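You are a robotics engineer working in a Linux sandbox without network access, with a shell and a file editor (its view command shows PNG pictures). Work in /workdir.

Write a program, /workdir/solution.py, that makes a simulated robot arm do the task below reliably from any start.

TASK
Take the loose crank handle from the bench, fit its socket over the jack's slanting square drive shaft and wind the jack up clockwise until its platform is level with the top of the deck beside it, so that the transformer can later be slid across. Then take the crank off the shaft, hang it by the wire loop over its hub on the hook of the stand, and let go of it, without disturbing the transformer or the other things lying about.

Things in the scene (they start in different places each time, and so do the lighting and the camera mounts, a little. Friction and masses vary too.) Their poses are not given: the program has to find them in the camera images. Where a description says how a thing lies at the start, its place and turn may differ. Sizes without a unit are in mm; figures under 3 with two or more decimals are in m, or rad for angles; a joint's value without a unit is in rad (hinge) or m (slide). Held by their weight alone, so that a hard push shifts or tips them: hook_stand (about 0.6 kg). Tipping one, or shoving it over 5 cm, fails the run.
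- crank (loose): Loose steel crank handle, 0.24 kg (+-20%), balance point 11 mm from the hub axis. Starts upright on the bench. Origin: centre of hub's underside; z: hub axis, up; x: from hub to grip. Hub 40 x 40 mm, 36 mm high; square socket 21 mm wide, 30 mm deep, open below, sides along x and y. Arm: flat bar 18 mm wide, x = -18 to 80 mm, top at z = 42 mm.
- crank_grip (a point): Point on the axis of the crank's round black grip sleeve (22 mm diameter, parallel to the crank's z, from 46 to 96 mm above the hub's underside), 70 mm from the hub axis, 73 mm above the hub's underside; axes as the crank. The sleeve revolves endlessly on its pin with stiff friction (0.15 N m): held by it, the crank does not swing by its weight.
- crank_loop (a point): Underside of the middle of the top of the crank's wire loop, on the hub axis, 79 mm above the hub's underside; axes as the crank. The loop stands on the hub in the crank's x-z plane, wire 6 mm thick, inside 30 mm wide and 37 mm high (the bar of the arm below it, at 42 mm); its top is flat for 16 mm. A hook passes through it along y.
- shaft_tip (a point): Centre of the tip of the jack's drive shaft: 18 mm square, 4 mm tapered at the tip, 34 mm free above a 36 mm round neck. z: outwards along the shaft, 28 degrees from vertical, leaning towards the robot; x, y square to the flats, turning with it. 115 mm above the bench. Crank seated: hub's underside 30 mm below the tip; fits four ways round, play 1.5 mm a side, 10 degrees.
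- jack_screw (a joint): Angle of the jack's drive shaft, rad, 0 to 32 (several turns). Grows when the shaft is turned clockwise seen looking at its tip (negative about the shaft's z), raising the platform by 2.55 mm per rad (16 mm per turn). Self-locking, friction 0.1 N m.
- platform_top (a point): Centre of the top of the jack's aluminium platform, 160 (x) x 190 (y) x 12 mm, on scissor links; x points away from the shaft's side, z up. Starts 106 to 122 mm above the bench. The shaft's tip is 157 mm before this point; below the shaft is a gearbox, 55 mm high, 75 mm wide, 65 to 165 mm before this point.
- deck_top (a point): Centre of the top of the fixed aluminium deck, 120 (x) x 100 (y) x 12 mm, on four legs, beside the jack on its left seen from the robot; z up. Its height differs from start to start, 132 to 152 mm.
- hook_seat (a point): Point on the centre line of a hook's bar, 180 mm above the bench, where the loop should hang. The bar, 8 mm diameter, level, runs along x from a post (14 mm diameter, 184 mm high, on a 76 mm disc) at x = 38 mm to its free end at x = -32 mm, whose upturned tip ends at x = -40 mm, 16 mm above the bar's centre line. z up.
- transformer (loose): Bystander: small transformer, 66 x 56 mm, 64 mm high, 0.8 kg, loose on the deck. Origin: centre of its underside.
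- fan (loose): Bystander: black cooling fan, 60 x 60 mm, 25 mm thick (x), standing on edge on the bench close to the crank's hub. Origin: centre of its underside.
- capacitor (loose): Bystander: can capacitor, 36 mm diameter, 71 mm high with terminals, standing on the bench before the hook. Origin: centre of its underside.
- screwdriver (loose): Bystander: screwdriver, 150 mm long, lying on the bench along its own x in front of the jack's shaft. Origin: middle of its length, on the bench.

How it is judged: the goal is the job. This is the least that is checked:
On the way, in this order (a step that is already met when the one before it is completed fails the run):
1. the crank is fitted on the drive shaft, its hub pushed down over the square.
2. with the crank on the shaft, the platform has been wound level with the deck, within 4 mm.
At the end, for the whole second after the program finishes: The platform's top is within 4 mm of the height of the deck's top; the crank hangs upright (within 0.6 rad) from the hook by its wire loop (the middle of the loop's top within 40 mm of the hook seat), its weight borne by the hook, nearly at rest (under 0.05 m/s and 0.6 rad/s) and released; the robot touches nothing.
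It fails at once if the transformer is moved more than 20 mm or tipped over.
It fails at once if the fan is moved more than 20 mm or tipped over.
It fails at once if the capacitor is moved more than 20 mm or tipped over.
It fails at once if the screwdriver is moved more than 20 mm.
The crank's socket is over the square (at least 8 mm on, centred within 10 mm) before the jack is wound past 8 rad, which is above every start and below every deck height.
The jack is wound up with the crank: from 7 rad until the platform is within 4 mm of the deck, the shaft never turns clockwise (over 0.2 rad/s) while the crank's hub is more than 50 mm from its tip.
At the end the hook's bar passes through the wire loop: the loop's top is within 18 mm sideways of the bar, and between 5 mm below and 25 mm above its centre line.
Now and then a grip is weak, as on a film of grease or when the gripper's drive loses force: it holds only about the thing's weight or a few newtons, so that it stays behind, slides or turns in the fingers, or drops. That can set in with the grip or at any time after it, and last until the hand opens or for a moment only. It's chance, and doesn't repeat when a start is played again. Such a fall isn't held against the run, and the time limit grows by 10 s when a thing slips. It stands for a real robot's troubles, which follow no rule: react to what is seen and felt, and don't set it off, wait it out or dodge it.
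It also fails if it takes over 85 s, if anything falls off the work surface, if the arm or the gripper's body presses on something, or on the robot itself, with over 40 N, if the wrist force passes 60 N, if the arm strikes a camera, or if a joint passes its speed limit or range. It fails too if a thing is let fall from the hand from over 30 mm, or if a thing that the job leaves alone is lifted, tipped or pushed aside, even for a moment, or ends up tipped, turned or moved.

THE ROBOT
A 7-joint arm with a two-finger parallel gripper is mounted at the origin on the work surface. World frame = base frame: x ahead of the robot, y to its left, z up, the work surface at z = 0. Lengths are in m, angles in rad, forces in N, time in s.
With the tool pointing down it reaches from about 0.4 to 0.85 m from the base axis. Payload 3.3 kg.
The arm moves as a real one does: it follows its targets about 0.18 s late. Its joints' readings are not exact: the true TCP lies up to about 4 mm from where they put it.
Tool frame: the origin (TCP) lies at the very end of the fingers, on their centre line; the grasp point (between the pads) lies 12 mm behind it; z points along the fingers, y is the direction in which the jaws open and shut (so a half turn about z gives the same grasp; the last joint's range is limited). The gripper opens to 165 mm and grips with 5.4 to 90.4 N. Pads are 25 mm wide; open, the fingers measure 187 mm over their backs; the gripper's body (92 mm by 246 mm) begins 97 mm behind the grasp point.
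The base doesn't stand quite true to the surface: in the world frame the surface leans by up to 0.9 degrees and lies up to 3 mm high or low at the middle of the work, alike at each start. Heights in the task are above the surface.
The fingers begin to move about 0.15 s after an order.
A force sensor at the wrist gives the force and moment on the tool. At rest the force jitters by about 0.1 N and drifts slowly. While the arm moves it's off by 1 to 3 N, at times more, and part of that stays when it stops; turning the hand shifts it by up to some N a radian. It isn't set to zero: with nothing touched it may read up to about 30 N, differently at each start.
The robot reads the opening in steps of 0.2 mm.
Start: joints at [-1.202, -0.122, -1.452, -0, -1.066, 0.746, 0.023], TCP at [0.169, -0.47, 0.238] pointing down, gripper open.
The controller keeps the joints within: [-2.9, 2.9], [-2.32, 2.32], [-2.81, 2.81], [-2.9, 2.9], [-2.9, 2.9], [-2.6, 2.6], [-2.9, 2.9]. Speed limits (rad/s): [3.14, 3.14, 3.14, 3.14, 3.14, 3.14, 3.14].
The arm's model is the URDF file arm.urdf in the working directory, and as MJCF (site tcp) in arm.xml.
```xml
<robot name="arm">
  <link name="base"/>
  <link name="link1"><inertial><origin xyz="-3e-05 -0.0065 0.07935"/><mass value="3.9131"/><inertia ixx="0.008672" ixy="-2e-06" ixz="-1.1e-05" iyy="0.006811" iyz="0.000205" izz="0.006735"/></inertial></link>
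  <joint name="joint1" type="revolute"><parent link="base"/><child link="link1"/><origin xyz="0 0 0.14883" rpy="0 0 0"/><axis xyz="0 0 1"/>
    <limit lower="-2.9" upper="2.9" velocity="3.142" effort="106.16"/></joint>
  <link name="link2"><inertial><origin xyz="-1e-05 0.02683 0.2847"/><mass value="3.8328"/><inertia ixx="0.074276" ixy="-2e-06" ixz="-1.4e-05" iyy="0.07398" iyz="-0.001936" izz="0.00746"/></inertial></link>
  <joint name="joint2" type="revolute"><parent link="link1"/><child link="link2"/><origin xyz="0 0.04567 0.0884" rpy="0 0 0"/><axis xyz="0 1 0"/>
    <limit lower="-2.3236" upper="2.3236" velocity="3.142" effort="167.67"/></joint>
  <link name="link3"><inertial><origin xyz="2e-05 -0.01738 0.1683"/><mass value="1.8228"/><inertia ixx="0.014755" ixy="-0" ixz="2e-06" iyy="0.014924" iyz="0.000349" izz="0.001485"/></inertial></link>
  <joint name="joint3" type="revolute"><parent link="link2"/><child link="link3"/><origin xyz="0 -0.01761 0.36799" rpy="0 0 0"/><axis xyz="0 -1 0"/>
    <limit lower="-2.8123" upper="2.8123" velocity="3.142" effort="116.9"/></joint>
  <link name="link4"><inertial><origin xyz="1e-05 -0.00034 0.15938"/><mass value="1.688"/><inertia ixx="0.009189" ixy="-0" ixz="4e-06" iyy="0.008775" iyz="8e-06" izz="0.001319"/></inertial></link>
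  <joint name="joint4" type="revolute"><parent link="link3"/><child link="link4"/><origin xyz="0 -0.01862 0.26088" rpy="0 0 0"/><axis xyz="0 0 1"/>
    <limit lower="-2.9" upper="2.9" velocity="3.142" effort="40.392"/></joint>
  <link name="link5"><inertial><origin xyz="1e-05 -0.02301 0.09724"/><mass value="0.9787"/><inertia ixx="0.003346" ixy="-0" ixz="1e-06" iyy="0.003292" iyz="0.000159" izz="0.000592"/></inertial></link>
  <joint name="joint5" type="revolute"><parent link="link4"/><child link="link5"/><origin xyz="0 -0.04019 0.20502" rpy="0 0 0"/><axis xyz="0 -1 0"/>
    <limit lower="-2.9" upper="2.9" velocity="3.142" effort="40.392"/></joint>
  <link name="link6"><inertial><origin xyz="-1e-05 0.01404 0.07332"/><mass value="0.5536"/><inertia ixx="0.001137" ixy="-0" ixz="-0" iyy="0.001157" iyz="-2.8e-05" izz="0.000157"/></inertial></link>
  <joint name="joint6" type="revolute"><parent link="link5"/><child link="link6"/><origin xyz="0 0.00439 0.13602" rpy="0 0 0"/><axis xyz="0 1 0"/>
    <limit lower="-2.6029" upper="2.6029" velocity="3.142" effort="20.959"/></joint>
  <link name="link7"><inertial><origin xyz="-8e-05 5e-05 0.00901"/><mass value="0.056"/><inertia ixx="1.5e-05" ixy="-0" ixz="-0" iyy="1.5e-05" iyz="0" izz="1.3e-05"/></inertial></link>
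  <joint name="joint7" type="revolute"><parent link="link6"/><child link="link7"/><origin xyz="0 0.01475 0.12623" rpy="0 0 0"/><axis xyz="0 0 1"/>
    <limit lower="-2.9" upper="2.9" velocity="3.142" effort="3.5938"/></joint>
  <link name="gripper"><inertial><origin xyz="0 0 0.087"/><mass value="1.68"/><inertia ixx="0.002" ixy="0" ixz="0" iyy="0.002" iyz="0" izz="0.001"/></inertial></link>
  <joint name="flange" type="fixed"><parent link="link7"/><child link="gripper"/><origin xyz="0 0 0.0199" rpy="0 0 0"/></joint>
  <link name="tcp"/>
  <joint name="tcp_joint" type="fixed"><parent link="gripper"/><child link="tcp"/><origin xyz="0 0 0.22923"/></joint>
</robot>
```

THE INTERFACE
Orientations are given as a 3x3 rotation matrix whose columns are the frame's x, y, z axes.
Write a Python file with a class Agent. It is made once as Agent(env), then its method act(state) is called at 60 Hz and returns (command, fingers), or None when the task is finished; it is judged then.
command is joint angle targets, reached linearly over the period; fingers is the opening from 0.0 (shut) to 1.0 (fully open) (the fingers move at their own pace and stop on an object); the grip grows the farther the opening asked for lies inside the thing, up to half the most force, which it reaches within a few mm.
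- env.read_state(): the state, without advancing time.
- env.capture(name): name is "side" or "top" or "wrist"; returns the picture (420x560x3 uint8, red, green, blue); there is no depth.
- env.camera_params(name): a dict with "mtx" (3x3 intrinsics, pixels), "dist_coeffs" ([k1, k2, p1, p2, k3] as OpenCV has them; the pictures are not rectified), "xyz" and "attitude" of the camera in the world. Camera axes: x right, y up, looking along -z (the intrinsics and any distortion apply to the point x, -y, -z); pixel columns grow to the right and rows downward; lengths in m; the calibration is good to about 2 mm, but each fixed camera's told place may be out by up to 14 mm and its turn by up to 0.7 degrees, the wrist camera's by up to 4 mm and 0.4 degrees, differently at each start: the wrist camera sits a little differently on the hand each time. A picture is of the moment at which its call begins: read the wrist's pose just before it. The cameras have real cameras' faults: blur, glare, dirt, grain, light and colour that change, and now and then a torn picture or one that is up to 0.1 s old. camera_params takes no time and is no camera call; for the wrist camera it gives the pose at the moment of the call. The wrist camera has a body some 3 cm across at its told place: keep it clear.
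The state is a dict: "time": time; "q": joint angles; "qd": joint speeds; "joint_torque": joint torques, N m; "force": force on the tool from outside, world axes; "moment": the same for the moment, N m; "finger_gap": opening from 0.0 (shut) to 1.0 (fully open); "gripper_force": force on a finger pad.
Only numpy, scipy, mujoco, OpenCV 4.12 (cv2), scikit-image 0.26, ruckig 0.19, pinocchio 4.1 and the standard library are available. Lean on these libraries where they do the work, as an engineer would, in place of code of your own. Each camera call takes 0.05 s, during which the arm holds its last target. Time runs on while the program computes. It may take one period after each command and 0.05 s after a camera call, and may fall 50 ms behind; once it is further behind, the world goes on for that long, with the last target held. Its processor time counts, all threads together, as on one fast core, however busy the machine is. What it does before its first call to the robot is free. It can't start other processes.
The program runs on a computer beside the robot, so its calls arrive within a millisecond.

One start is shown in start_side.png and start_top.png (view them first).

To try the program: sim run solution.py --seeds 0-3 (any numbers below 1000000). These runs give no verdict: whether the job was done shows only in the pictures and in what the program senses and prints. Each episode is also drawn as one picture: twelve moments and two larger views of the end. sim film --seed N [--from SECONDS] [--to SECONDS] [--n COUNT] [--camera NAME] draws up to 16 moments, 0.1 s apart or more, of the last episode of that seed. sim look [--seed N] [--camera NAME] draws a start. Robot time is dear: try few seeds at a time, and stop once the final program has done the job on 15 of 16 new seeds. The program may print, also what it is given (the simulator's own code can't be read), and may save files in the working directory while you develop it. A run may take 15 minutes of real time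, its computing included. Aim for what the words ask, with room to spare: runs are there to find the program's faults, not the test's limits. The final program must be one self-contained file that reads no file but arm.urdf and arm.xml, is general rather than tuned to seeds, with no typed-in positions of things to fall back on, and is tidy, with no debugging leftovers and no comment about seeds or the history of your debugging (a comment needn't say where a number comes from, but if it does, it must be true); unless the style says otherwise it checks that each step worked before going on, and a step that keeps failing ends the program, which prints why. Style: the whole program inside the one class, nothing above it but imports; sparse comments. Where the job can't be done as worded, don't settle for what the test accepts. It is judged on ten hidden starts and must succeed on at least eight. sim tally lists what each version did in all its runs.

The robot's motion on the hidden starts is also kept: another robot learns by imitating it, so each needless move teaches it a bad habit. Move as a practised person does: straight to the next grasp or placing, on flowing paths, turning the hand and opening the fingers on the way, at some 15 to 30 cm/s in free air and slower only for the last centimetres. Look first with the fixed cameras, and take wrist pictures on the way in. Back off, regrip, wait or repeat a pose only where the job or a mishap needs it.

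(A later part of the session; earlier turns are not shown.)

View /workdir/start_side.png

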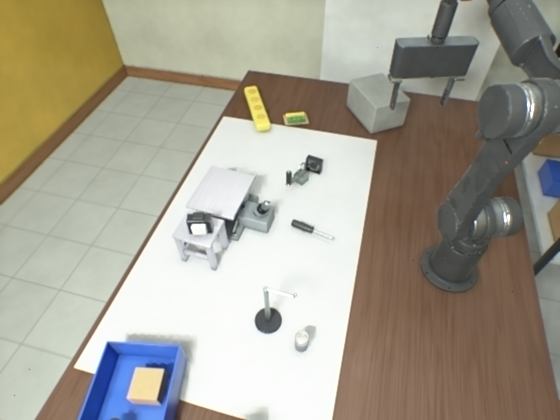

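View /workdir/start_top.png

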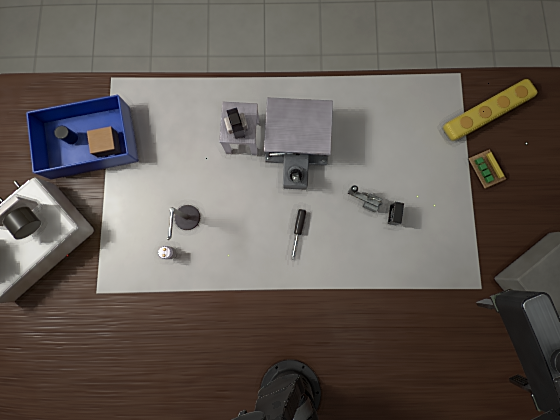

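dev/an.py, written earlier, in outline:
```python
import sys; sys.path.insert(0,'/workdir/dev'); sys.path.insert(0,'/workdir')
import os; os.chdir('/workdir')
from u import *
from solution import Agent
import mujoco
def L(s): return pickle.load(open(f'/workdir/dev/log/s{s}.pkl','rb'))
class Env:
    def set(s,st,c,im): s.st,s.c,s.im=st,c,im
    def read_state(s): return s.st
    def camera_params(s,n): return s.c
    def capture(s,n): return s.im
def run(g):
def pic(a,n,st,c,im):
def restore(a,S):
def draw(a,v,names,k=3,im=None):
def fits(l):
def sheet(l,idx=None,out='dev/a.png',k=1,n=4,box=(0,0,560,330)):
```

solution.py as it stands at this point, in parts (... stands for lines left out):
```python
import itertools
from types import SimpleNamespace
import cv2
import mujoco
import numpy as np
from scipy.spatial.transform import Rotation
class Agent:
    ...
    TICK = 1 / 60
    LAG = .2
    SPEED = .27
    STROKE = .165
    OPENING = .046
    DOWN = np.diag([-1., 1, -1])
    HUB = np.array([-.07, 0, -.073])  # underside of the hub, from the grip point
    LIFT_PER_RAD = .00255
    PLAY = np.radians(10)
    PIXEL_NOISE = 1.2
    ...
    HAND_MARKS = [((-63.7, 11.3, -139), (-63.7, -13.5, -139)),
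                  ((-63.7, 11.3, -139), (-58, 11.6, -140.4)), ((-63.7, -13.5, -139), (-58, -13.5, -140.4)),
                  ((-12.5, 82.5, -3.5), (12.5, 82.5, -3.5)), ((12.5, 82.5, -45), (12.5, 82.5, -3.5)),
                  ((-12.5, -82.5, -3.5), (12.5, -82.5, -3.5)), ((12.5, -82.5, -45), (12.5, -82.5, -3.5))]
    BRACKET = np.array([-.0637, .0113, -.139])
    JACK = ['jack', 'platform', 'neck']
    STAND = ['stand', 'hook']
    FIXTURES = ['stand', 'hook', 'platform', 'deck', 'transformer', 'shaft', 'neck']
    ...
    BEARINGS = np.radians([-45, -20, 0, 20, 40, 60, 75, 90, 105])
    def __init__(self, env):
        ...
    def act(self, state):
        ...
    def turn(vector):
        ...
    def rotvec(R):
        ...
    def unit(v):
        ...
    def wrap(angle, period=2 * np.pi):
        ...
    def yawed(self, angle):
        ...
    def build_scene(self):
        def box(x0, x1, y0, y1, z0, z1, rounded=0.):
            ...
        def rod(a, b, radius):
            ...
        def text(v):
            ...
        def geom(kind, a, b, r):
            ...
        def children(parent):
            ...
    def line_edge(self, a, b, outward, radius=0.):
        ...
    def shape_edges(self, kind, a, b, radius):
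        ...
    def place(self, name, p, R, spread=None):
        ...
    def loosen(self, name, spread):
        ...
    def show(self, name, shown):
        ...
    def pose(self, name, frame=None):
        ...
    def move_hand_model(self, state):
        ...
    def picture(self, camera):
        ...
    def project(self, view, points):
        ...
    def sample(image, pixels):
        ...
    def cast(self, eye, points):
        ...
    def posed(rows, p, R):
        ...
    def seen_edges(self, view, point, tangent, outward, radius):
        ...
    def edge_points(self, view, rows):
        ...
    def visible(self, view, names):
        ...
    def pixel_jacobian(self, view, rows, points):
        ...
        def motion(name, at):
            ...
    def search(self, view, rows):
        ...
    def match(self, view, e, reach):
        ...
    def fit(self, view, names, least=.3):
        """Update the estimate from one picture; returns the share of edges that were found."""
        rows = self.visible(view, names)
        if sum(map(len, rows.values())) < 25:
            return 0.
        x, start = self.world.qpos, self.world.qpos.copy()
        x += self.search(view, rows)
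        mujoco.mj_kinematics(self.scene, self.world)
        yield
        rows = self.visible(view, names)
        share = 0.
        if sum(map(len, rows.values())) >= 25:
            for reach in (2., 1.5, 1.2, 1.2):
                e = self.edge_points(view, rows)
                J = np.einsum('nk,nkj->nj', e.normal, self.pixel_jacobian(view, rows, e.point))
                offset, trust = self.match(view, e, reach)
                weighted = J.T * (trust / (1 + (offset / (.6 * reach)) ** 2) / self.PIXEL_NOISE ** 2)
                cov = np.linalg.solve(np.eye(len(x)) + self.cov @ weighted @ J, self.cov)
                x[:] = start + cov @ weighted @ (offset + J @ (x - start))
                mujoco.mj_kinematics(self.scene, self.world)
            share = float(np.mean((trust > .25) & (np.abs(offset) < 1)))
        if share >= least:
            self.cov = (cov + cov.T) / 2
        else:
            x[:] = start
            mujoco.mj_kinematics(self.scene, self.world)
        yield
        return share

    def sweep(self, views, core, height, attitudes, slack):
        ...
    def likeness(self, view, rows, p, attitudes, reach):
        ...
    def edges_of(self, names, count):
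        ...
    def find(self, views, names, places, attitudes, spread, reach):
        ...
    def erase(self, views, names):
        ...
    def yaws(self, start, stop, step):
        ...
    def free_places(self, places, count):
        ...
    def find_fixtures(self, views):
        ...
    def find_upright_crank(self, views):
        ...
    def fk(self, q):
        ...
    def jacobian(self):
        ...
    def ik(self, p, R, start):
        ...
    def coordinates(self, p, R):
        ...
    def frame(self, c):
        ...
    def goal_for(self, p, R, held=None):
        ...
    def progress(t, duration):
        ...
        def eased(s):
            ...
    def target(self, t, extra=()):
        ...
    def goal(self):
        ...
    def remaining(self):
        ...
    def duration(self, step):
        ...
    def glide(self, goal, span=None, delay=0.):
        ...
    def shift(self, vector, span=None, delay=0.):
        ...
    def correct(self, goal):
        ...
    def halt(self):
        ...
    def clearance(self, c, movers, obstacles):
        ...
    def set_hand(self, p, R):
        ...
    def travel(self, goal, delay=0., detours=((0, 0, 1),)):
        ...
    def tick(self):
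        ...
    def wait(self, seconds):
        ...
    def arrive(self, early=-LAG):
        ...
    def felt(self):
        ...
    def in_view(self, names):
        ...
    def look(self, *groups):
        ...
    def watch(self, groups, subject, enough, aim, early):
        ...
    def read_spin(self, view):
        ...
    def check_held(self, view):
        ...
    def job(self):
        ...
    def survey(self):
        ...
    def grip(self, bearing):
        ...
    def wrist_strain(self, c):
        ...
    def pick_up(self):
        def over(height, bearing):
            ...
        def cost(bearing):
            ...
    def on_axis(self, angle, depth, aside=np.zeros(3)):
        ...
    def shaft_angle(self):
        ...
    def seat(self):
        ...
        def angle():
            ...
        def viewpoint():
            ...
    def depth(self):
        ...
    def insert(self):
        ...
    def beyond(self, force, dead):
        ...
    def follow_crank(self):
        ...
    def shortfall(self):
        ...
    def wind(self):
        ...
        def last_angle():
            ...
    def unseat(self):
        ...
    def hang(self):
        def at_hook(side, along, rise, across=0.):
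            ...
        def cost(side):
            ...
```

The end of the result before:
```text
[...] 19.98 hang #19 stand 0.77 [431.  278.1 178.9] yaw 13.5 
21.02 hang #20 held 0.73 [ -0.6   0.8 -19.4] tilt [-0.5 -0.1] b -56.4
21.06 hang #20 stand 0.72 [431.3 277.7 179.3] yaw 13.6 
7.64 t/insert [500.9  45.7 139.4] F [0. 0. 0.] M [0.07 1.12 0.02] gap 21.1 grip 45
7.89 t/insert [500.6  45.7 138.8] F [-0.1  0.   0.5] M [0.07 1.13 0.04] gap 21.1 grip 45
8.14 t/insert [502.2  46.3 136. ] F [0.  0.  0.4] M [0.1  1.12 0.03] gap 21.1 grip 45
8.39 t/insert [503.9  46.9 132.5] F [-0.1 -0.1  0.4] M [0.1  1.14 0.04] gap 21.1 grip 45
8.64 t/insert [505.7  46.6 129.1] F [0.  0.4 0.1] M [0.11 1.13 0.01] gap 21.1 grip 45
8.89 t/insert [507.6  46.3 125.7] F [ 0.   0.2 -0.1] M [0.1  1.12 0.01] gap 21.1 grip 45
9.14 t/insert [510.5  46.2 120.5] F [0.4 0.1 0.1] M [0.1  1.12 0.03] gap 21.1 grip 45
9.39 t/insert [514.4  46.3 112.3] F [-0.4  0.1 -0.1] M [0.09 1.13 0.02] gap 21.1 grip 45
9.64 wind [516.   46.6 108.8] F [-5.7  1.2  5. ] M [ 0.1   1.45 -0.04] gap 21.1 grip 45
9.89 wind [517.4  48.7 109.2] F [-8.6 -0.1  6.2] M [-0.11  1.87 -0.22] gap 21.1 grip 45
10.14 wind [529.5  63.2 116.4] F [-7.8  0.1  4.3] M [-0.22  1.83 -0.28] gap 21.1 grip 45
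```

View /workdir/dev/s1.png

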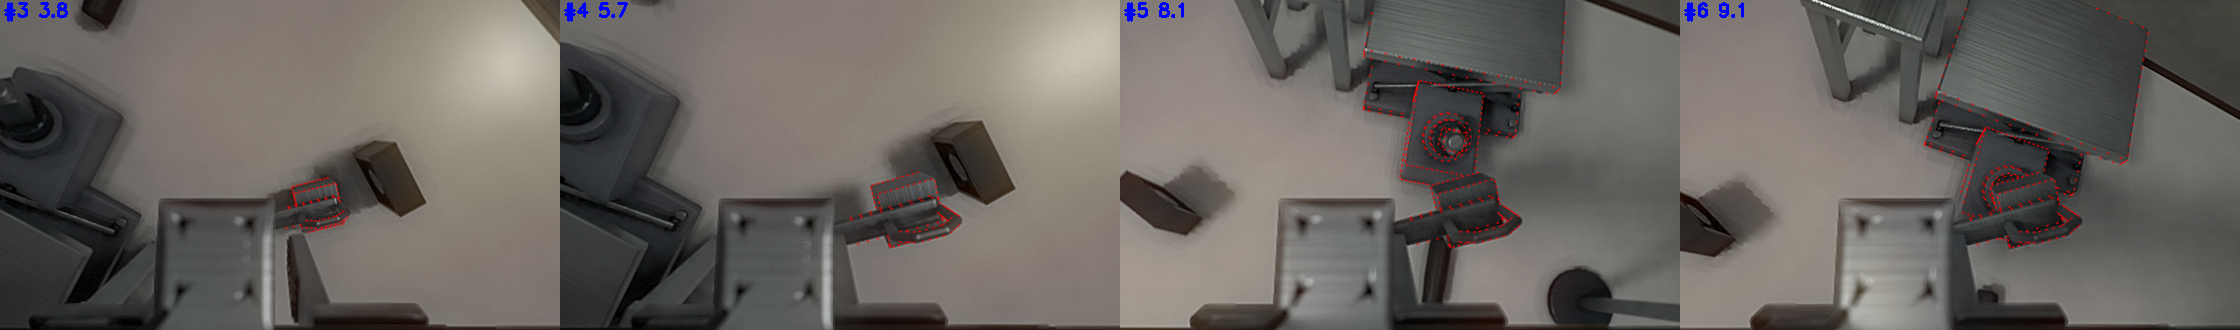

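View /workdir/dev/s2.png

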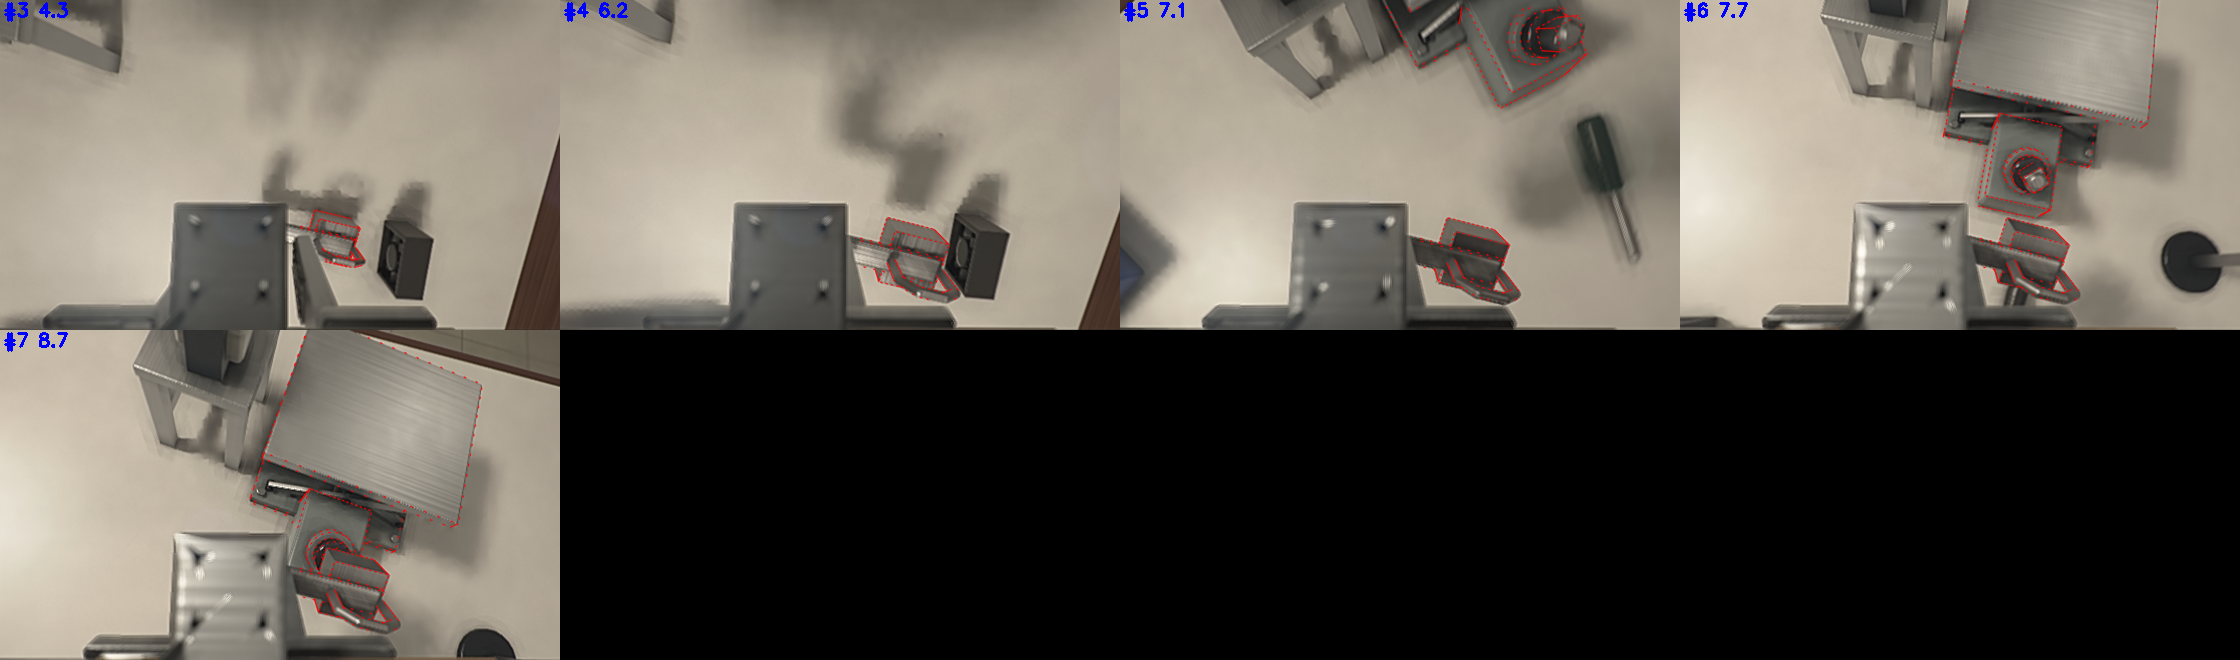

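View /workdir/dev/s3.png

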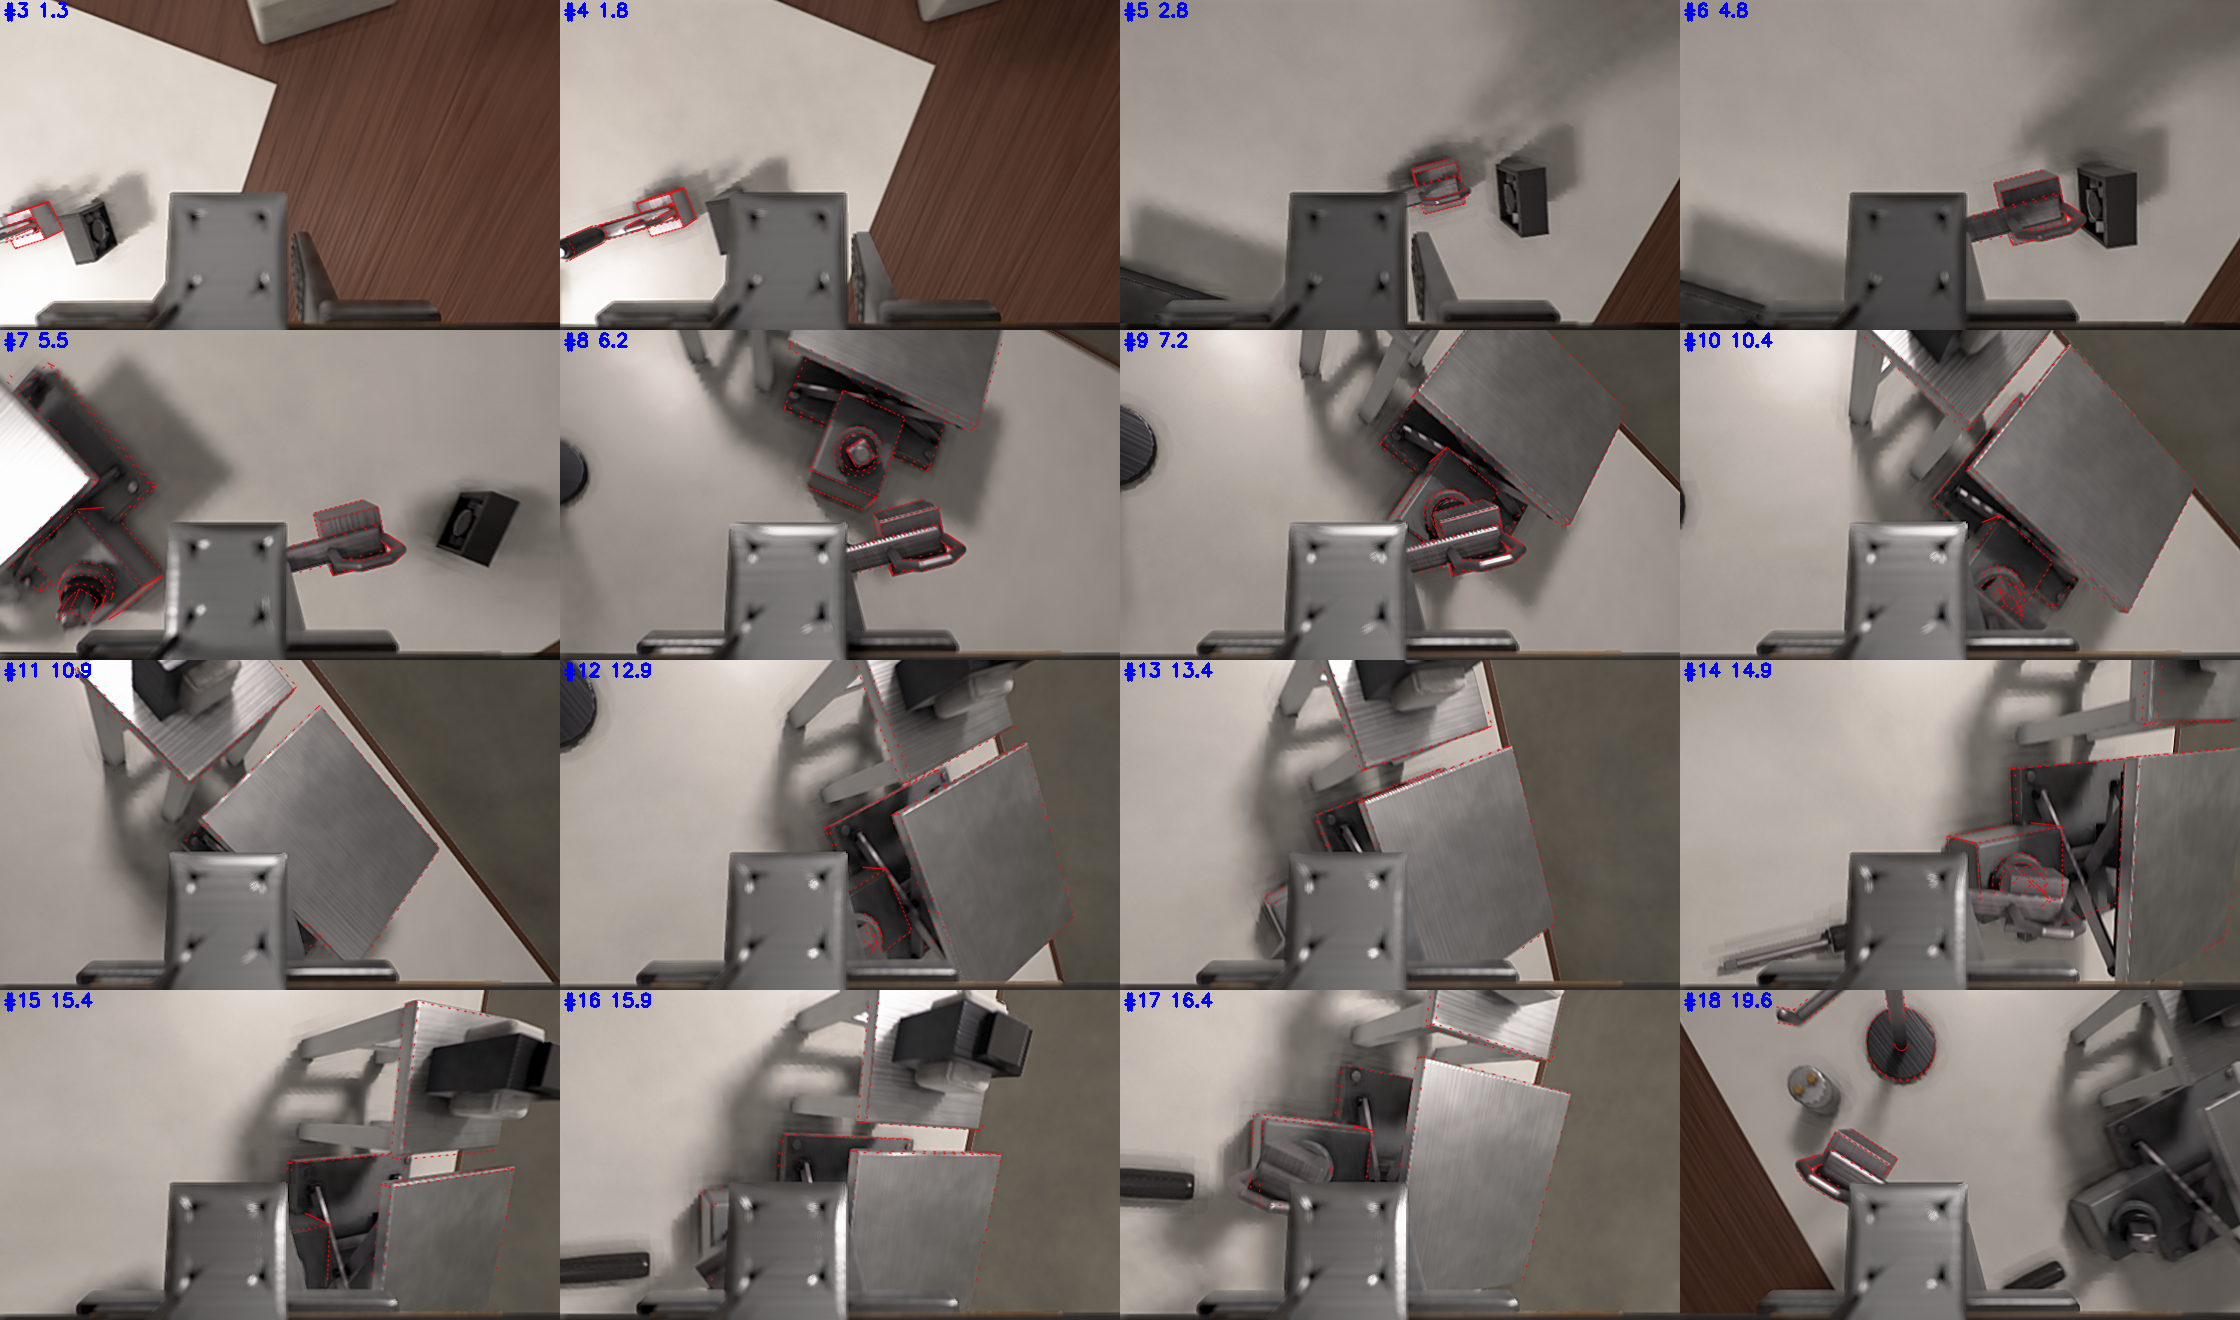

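```bash
cd /workdir && python - <<E
import sys; sys.path.insert(0,'dev')
from an import *
a=Agent(Env()); T=[]
def crop(l,i,name,h,k,ov=True,off=(0,0,0)):
    v=pic(a,*l['pics'][i]); F=[f for f in l['fits'] if f['pic']==i]; restore(a,F[-1]['after'])
    im=draw(a,v,['jack','platform','deck','neck'],k) if ov else cv2.resize(v.im,None,fx=k,fy=k,interpolation=cv2.INTER_CUBIC)
    c=a.project(v,a.pose(name)[0]+off); im=cv2.getRectSubPix(im,(2*h*k,2*h*k),tuple(c*k)); 
    if not ov: im=cv2.normalize(im,None,0,255,cv2.NORM_MINMAX)
    return im
l=L(3)
cv2.imwrite('dev/a.png',grid([crop(l,i,'deck',80,4,True,(-.02,-.03,0)) for i in (10,11,13,15,16,17)],3))
for s in (1,2,6,3,4,5,0):
    l=L(s)
    for f in l['fits']:
        if f['names'][0]=='jack' and f['phase']=='seat': T.append(crop(l,f['pic'],'shaft',32,5,False))
cv2.imwrite('dev/b.png',grid(T,6))
E
```

View /workdir/dev/a.png

View /workdir/dev/b.png

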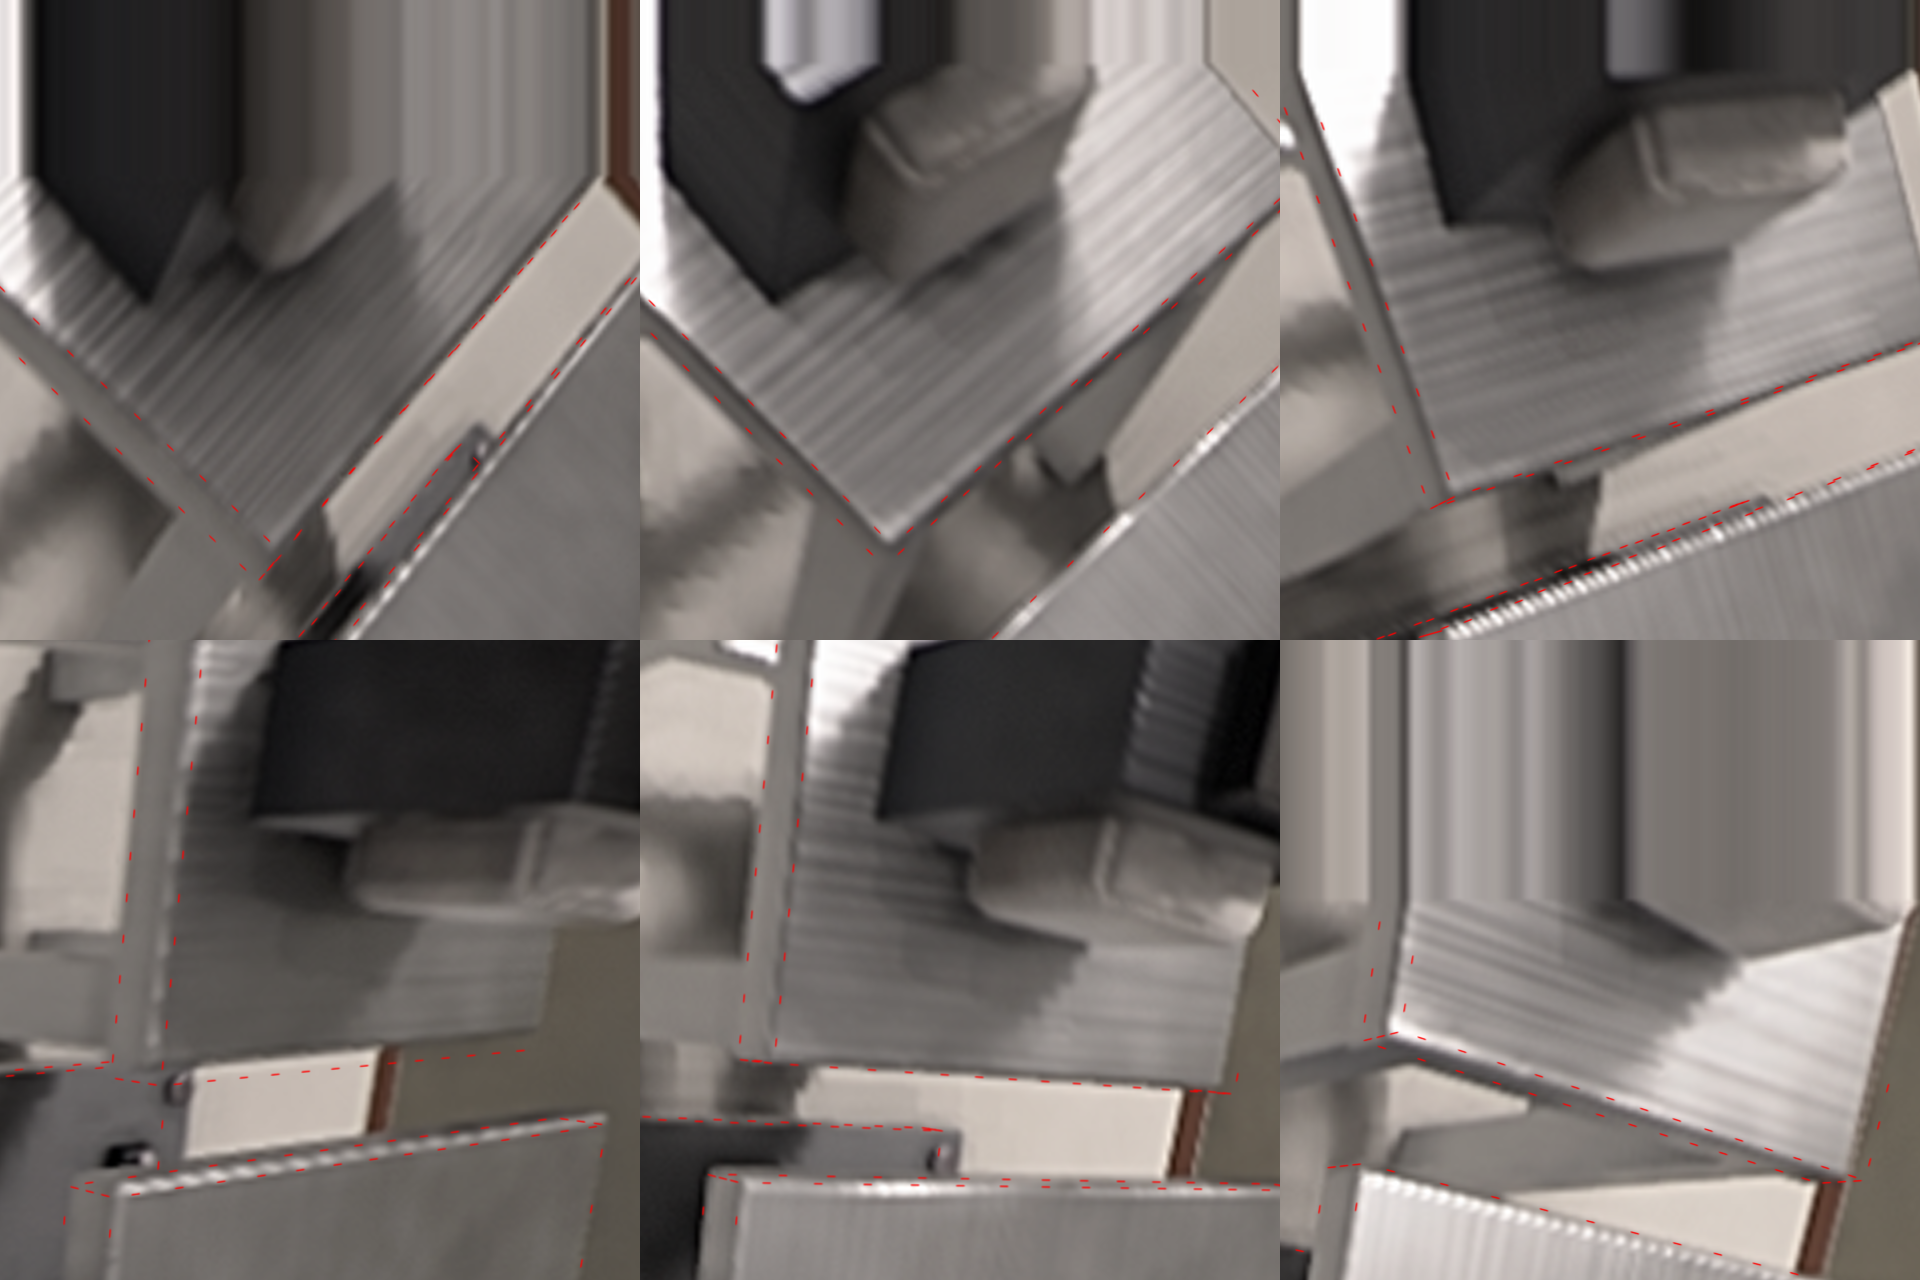

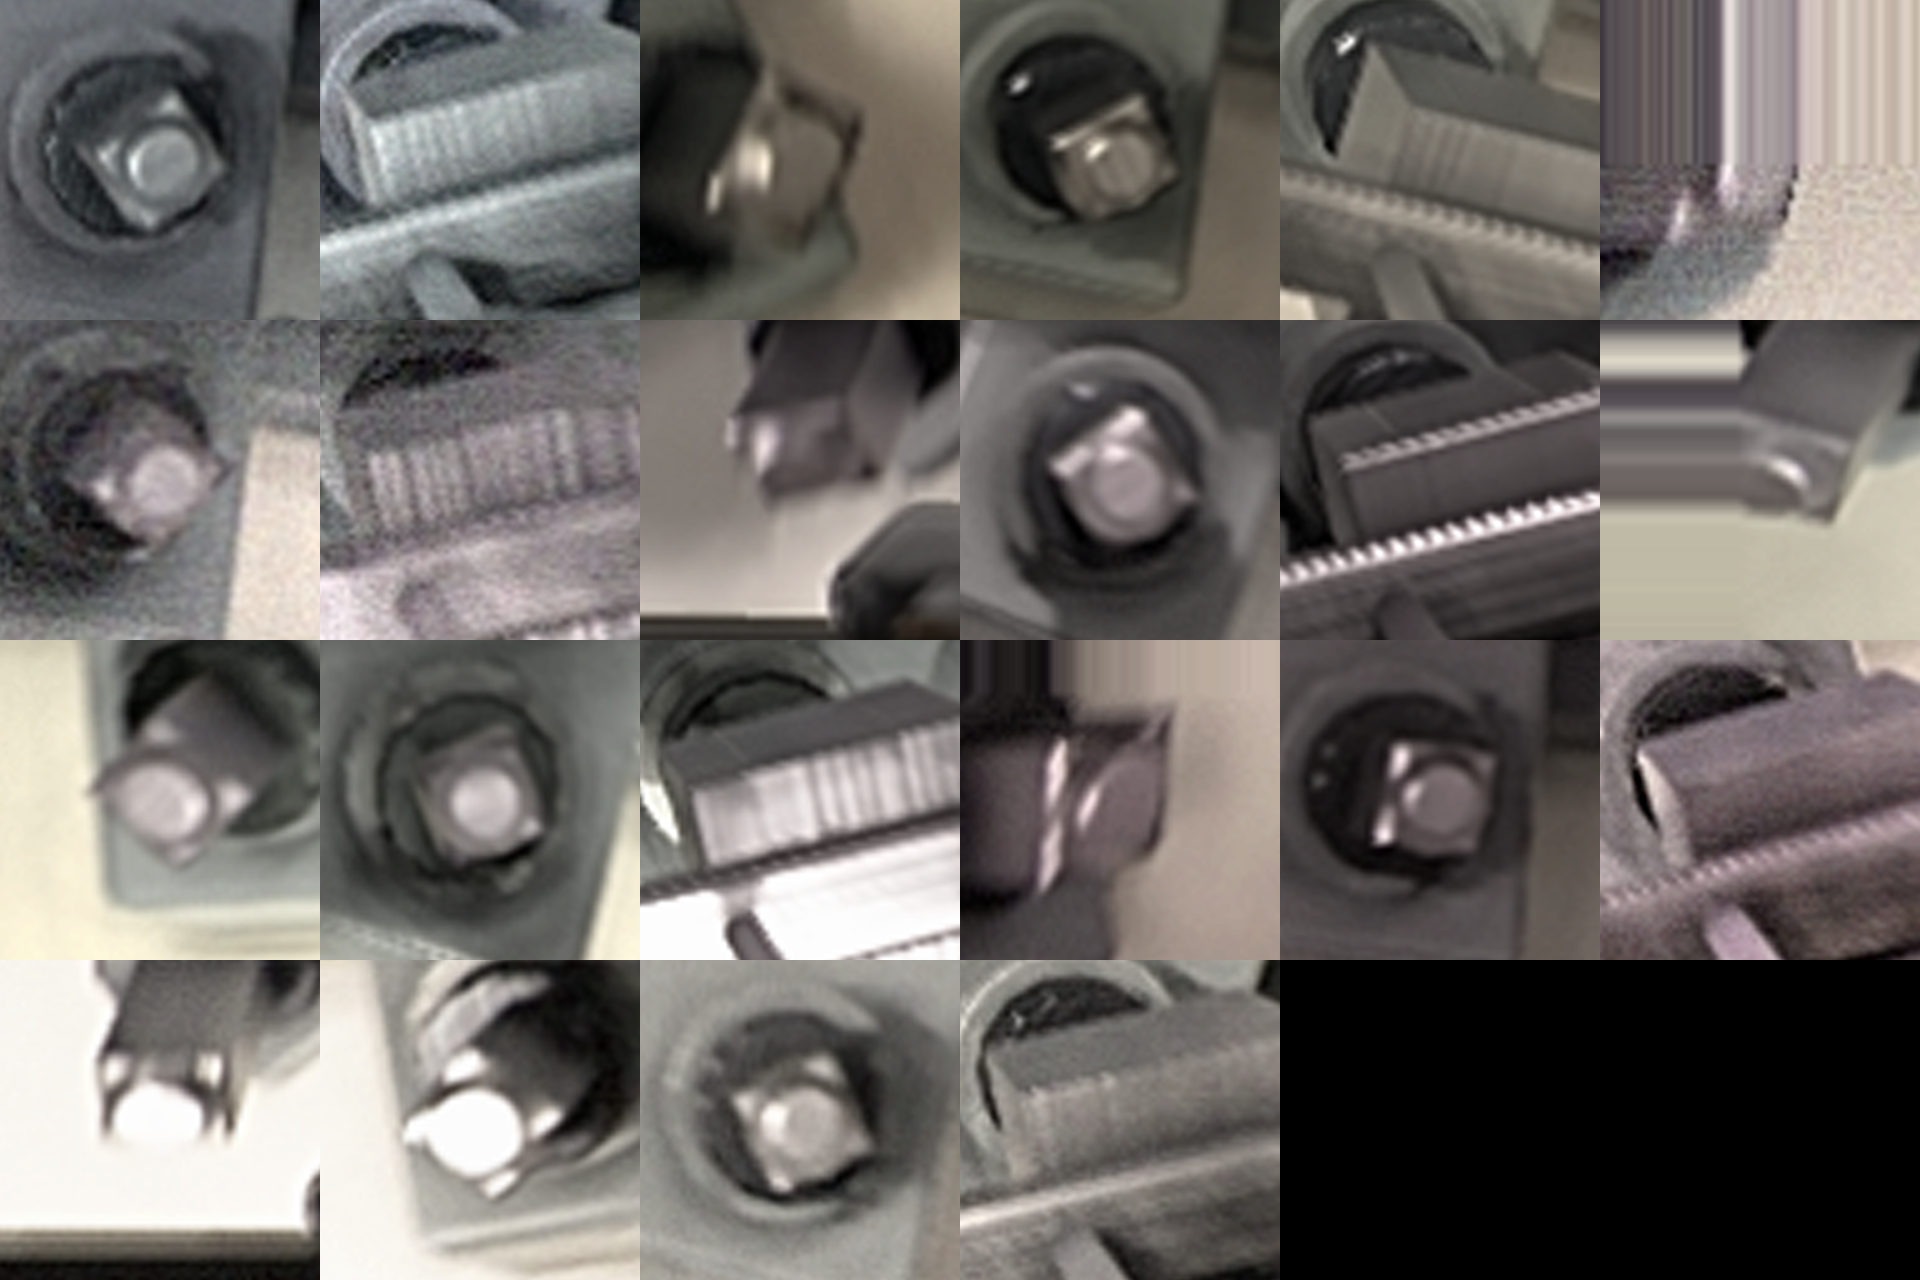

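```bash
cd /workdir && cat > dev/batch.py <<'E'
from an import *
from scipy.spatial.transform import Rotation as Ro
NAMES=['jack','platform','neck','deck']
def batch(s,skew=True,dz=0,verbose=True):
    l=L(s); a=Agent(Env()); a.scene.geom_size[a.scene.body('transformer').geomadr[0],0]=.03
    V=[]
    for f in l['fits']:
        if f['names'][0]=='jack' and l['pics'][f['pic']][0]=='wrist' and f['share']>.4:
            v=pic(a,*l['pics'][f['pic']]); v.S=f['after']; v.i=f['pic']; st=l['pics'][f['pic']][1]
            a.fk(st['q']); v.tw=a.jacobian()@st['qd']; v.n=f['after'][0][a.dofs['arm_error']]+f['after'][0][a.dofs['shake']]; V.append(v)
    x=l['final'][0].copy(); x[a.dofs['deck']][2]+=dz
    G=np.r_[np.arange(84)[a.dofs['bench']][2:5],np.arange(84)[a.dofs['jack']][[0,1,5]],np.arange(84)[a.dofs['platform']][2:3],np.arange(84)[a.dofs['deck']][[0,1,2,5]],np.arange(84)[a.dofs['wrist']]]
    sg=np.r_[.003,.01,.01,.02,.02,.1,.01,.02,.02,.02,.01,[.0005]*3,[.002]*3]; x0=x.copy(); x0[G[:3]]=0; x0[G[-6:]]=l['fits'][0]['after'][0][G[-6:]]
    rs=0;lat=0; ng=len(G)+2; res={}
    for it in range(12):
        H=np.zeros((ng+6*len(V),)*2); g=np.zeros(len(H)); res={}
        H[:len(G),:len(G)]=np.diag(sg**-2); g[:len(G)]=(x0-x)[G]/sg**2; H[ng-2,ng-2]=1/(.05 if skew else 1e-6)**2; H[ng-1,ng-1]=1/.05**2; tot=[]
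        for k,v in enumerate(V):
            restore(a,v.S); q=a.world.qpos; q[G]=x[G]; q[a.dofs['neck']]=0; q[a.dofs['arm_error']]=0; q[a.dofs['shake']]=v.n; mujoco.mj_kinematics(a.scene,a.world)
            rows=a.visible(v,NAMES); e=a.edge_points(v,rows); J2=a.pixel_jacobian(v,rows,e.point)
            flow=(J2[:,:,a.dofs['shake']]@v.tw)*((e.pixel[:,1:]-210)/420); e.pixel=e.pixel+rs*flow
            J=np.einsum('nk,nkj->nj',e.normal,J2); reach=[3,3,2.5,2,2,1.5][it] if it<6 else 1.2
            off,tr=a.match(v,e,reach); w=tr/(1+(off/(.6*reach))**2)/1.2**2
            A=np.zeros((len(J),len(H))); A[:,:len(G)]=J[:,G]; A[:,ng-2]=(flow*e.normal).sum(1); sl=slice(ng+6*k,ng+6*k+6); A[:,sl]=J[:,a.dofs['shake']]
            H+=A.T*w@A; g+=A.T@(w*off)
            B=np.zeros((6,len(H))); B[:,sl]=np.eye(6); B[:,ng-1]=-v.tw; W=np.linalg.inv(np.diag(np.r_[[.001]*3,[.0025]*3]**2)+np.outer(v.tw,v.tw)*.02**2)
            H+=B.T@W@B; g+=B.T@W@(lat*v.tw-v.n); tot.append(np.mean((tr>.25)&(abs(off)<.7)))
            v.lag=v.n[:3]@v.tw[:3]/(v.tw[:3]@v.tw[:3])
            i=0
            for n,r in rows.items():
                for row in r:
                    if tr[i]>.25: res.setdefault((n,tuple(row[3:9].round(1)+0.),tuple((row[:3]*(np.abs(row[3:6])<.01)*1e3).round()+0.)) if n!='neck' else (n,round(row[2]*1e3) if row[9]==0 else 'side',round(np.hypot(*row[:2])*1e3+abs(row[9])*1e3)),[]).append(off[i])
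                    i+=1
        d=np.linalg.solve(H,g); x[G]+=d[:len(G)]; rs+=d[ng-2]; lat+=d[ng-1]
        for k,v in enumerate(V): v.n=v.n+d[ng+6*k:ng+6*k+6]
    restore(a,l['final']); old=a.shortfall(); a.world.qpos[G]=x[G]; mujoco.mj_kinematics(a.scene,a.world)
    print(s,'dz',dz,'shortfall %.1f (ekf %.1f)'%(a.shortfall()*1e3,old*1e3),'deck',(a.pose('deck','jack')[0]*1e3).round(1),'yaw %.1f'%(1e3*x[G[10]]),'bench',(x[G[:3]]*1e3).round(1),'skew %.3f lat %.3f'%(rs,lat),'in %.3f'%np.mean(tot),np.round([v.lag for v in V],3) if verbose else '')
    return res
if __name__=='__main__':
    R={}
    for s in (0,3,4,5):
        for sk in (False,True):
            r=batch(s,sk,-.005 if s==3 else 0)
        for k in r: R.setdefault(k,[]).extend(r[k])
    for k in sorted(R,key=str):
        if len(R[k])>25: print(k[0],np.array(k[1]),np.array(k[2]),len(R[k]),np.percentile(R[k],[25,50,75]).round(2))
E
OPENBLAS_NUM_THREADS=1 python dev/batch.py
```

```text
Traceback (most recent call last):
  File "/workdir/dev/batch.py", line 43, in <module>
    r=batch(s,sk,-.005 if s==3 else 0)
  File "/workdir/dev/batch.py", line 12, in batch
    G=np.r_[np.arange(84)[a.dofs['bench']][2:5],np.arange(84)[a.dofs['jack']][[0,1,5]],np.arange(84)[a.dofs['platform']][2:3],np.arange(84)[a.dofs['deck']][[0,1,2,5]],np.arange(84)[a.dofs['wrist']]]
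                                                                                                                              ~~~~~~~~~~~~~~~~~~~~~~~~~~~~~^^^^^^^^^^^
IndexError: index 0 is out of bounds for axis 0 with size 0
```

```bash
cd /workdir && sed -i 's/arange(84)/arange(200)/g' dev/batch.py && OPENBLAS_NUM_THREADS=1 python dev/batch.py
```

```text
0 dz 0 shortfall 0.9 (ekf 0.6) deck [128.2 173.8 145.6] yaw 2.9 bench [-5.   7.   8.6] skew 0.000 lat -0.015 in 0.466 [-0.016 -0.011  0.003 -0.023 -0.012 -0.023 -0.011]
0 dz 0 shortfall 0.7 (ekf 0.6) deck [128.2 173.9 145.2] yaw 4.2 bench [-4.6  7.3  9.1] skew 0.006 lat -0.014 in 0.459 [-0.015 -0.01   0.003 -0.021 -0.009 -0.021 -0.009]
3 dz -0.005 shortfall -5.1 (ekf -0.5) deck [100.5 165.3 143.3] yaw -0.3 bench [-1.7 -1.5  0.5] skew 0.000 lat -0.007 in 0.483 [-0.008 -0.015 -0.011 -0.003 -0.002 -0.001 -0.011 -0.008 -0.005 -0.01  -0.009]
3 dz -0.005 shortfall -5.1 (ekf -0.5) deck [ 99.8 165.3 142.4] yaw 1.4 bench [-0.1 -4.7  5. ] skew 0.035 lat -0.003 in 0.521 [-0.003 -0.008 -0.005 -0.002  0.003 -0.002 -0.005 -0.    -0.005 -0.008 -0.004]
4 dz 0 shortfall -0.1 (ekf 0.3) deck [123.6 164.5 149.2] yaw 2.0 bench [-3.5  3.   0.8] skew 0.000 lat -0.010 in 0.471 [-0.018 -0.01  -0.011 -0.012 -0.004 -0.006 -0.004 -0.008]
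4 dz 0 shortfall 1.1 (ekf 0.3) deck [121.8 164.8 150.1] yaw 9.5 bench [-2.2  2.6  4.3] skew 0.018 lat -0.006 in 0.475 [-0.012 -0.004 -0.004 -0.009 -0.003 -0.005 -0.002 -0.007]
5 dz 0 shortfall 0.4 (ekf 0.0) deck [ 96.7 165.  142.8] yaw -0.3 bench [-2.8  3.9  3.5] skew 0.000 lat -0.010 in 0.510 [-0.015 -0.001  0.034 -0.005 -0.002 -0.023]
5 dz 0 shortfall 0.7 (ekf 0.0) deck [ 96.6 165.1 142.9] yaw -0.2 bench [-2.6  4.8  4.6] skew 0.023 lat -0.009 in 0.541 [-0.009 -0.003  0.016 -0.003 -0.001 -0.023]
deck [ 0.   0.   1.  -0.7 -0.7  0. ] [-60. -50.   0.] 63 [-0.68 -0.05  0.41]
deck [ 0.   0.   1.  -0.7  0.7  0. ] [-60.  50.   0.] 28 [-0.3   0.51  1.1 ]
deck [ 0.   1.   0.  -0.7  0.  -0.7] [-60.   0. -12.] 200 [-0.89 -0.29  0.67]
deck [ 0.   1.   0.  -0.7  0.   0.7] [-60.   0.   0.] 233 [-0.3   0.16  0.55]
deck [0.  1.  0.  0.7 0.  0.7] [60.  0.  0.] 48 [-0.6  -0.18  0.07]
deck [ 1.   0.   0.   0.  -0.7 -0.7] [  0. -50. -12.] 206 [-0.34  0.08  0.49]
deck [ 1.   0.   0.   0.  -0.7  0.7] [  0. -50.   0.] 241 [-1.03 -0.03  0.32]
deck [1.  0.  0.  0.  0.7 0.7] [ 0. 50.  0.] 61 [-0.15 -0.02  0.16]
jack [ 0.   0.   1.  -0.7 -0.7  0. ] [-49. -37.   0.] 68 [-1.03 -0.55 -0.09]
jack [ 0.   0.   1.  -0.7 -0.7  0. ] [ 30. -95.   0.] 48 [-0.34 -0.09  0.2 ]
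jack [ 0.   0.   1.  -0.7  0.7  0. ] [-49.  37.   0.] 37 [-1.28 -0.01  0.97]
jack [ 0.   0.   1.  -0.7  0.7  0. ] [30. 95.  0.] 32 [-0.53  0.34  0.67]
jack [ 0.   0.   1.   0.7 -0.7  0. ] [ 49. -37.   0.] 35 [-1.12 -0.74 -0.15]
jack [0.  0.  1.  0.7 0.7 0. ] [49. 37.  0.] 115 [-0.87 -0.33  0.09]
jack [ 0.   1.   0.  -0.7  0.  -0.7] [-49.   0.   1.] 122 [-0.86 -0.11  0.25]
jack [ 0.   1.   0.  -0.7  0.  -0.7] [30.  0.  0.] 124 [-0.49  0.04  0.79]
jack [ 0.   1.   0.  -0.7  0.   0.7] [-49.   0.  54.] 120 [-0.09  0.41  1.1 ]
jack [ 0.   1.   0.  -0.7  0.   0.7] [30.  0. 10.] 122 [-1.12 -0.09  0.86]
jack [0.  1.  0.  0.7 0.  0.7] [49.  0. 54.] 282 [-1.11 -0.08  0.96]
jack [ 1.   0.   0.   0.  -0.7 -0.7] [  0. -37.   1.] 39 [-1.2  -0.09  1.03]
jack [ 1.   0.   0.   0.  -0.7 -0.7] [  0. -95.   0.] 37 [-0.52  0.12  0.74]
jack [ 1.   0.   0.   0.  -0.7  0.7] [  0. -37.  54.] 183 [-0.62 -0.07  0.63]
jack [ 1.   0.   0.   0.  -0.7  0.7] [  0. -95.  10.] 81 [-0.55  1.63  2.66]
jack [ 1.   0.   0.   0.   0.7 -0.7] [ 0. 37.  1.] 65 [-0.28  0.05  0.27]
jack [ 1.   0.   0.   0.   0.7 -0.7] [ 0. 95.  0.] 133 [-1.03  0.17  0.66]
jack [1.  0.  0.  0.  0.7 0.7] [ 0. 37. 54.] 172 [-0.45  0.37  1.26]
jack [1.  0.  0.  0.  0.7 0.7] [ 0. 95. 10.] 185 [-0.51  0.19  0.68]
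neck side 18 33 [-1.07 -0.42  0.08]
neck side 24 33 [-0.56 -0.15  0.54]
neck -34 18 178 [-0.5   0.01  0.74]
neck -48 18 140 [-0.5  -0.07  0.56]
neck -48 24 229 [-1.05 -0.49  0.57]
neck -60 24 141 [-0.74 -0.21  0.21]
platform [ 0.   0.   1.  -0.7 -0.7  0. ] [-80. -95.   0.] 51 [-0.56 -0.16  0.12]
platform [ 0.   0.   1.  -0.7  0.7  0. ] [-80.  95.   0.] 48 [-0.5   0.06  0.79]
platform [ 0.   1.   0.  -0.7  0.  -0.7] [-80.   0. -12.] 326 [-0.54 -0.18  0.21]
platform [ 0.   1.   0.  -0.7  0.   0.7] [-80.   0.   0.] 305 [-0.4   0.15  0.77]
platform [0.  1.  0.  0.7 0.  0.7] [80.  0.  0.] 187 [-0.38 -0.04  0.22]
platform [ 1.   0.   0.   0.  -0.7  0.7] [  0. -95.   0.] 263 [-0.16  0.06  0.26]
platform [ 1.   0.   0.   0.   0.7 -0.7] [  0.  95. -12.] 136 [-0.5   0.08  0.53]
platform [1.  0.  0.  0.  0.7 0.7] [ 0. 95.  0.] 291 [-0.51  0.05  0.4 ]
```

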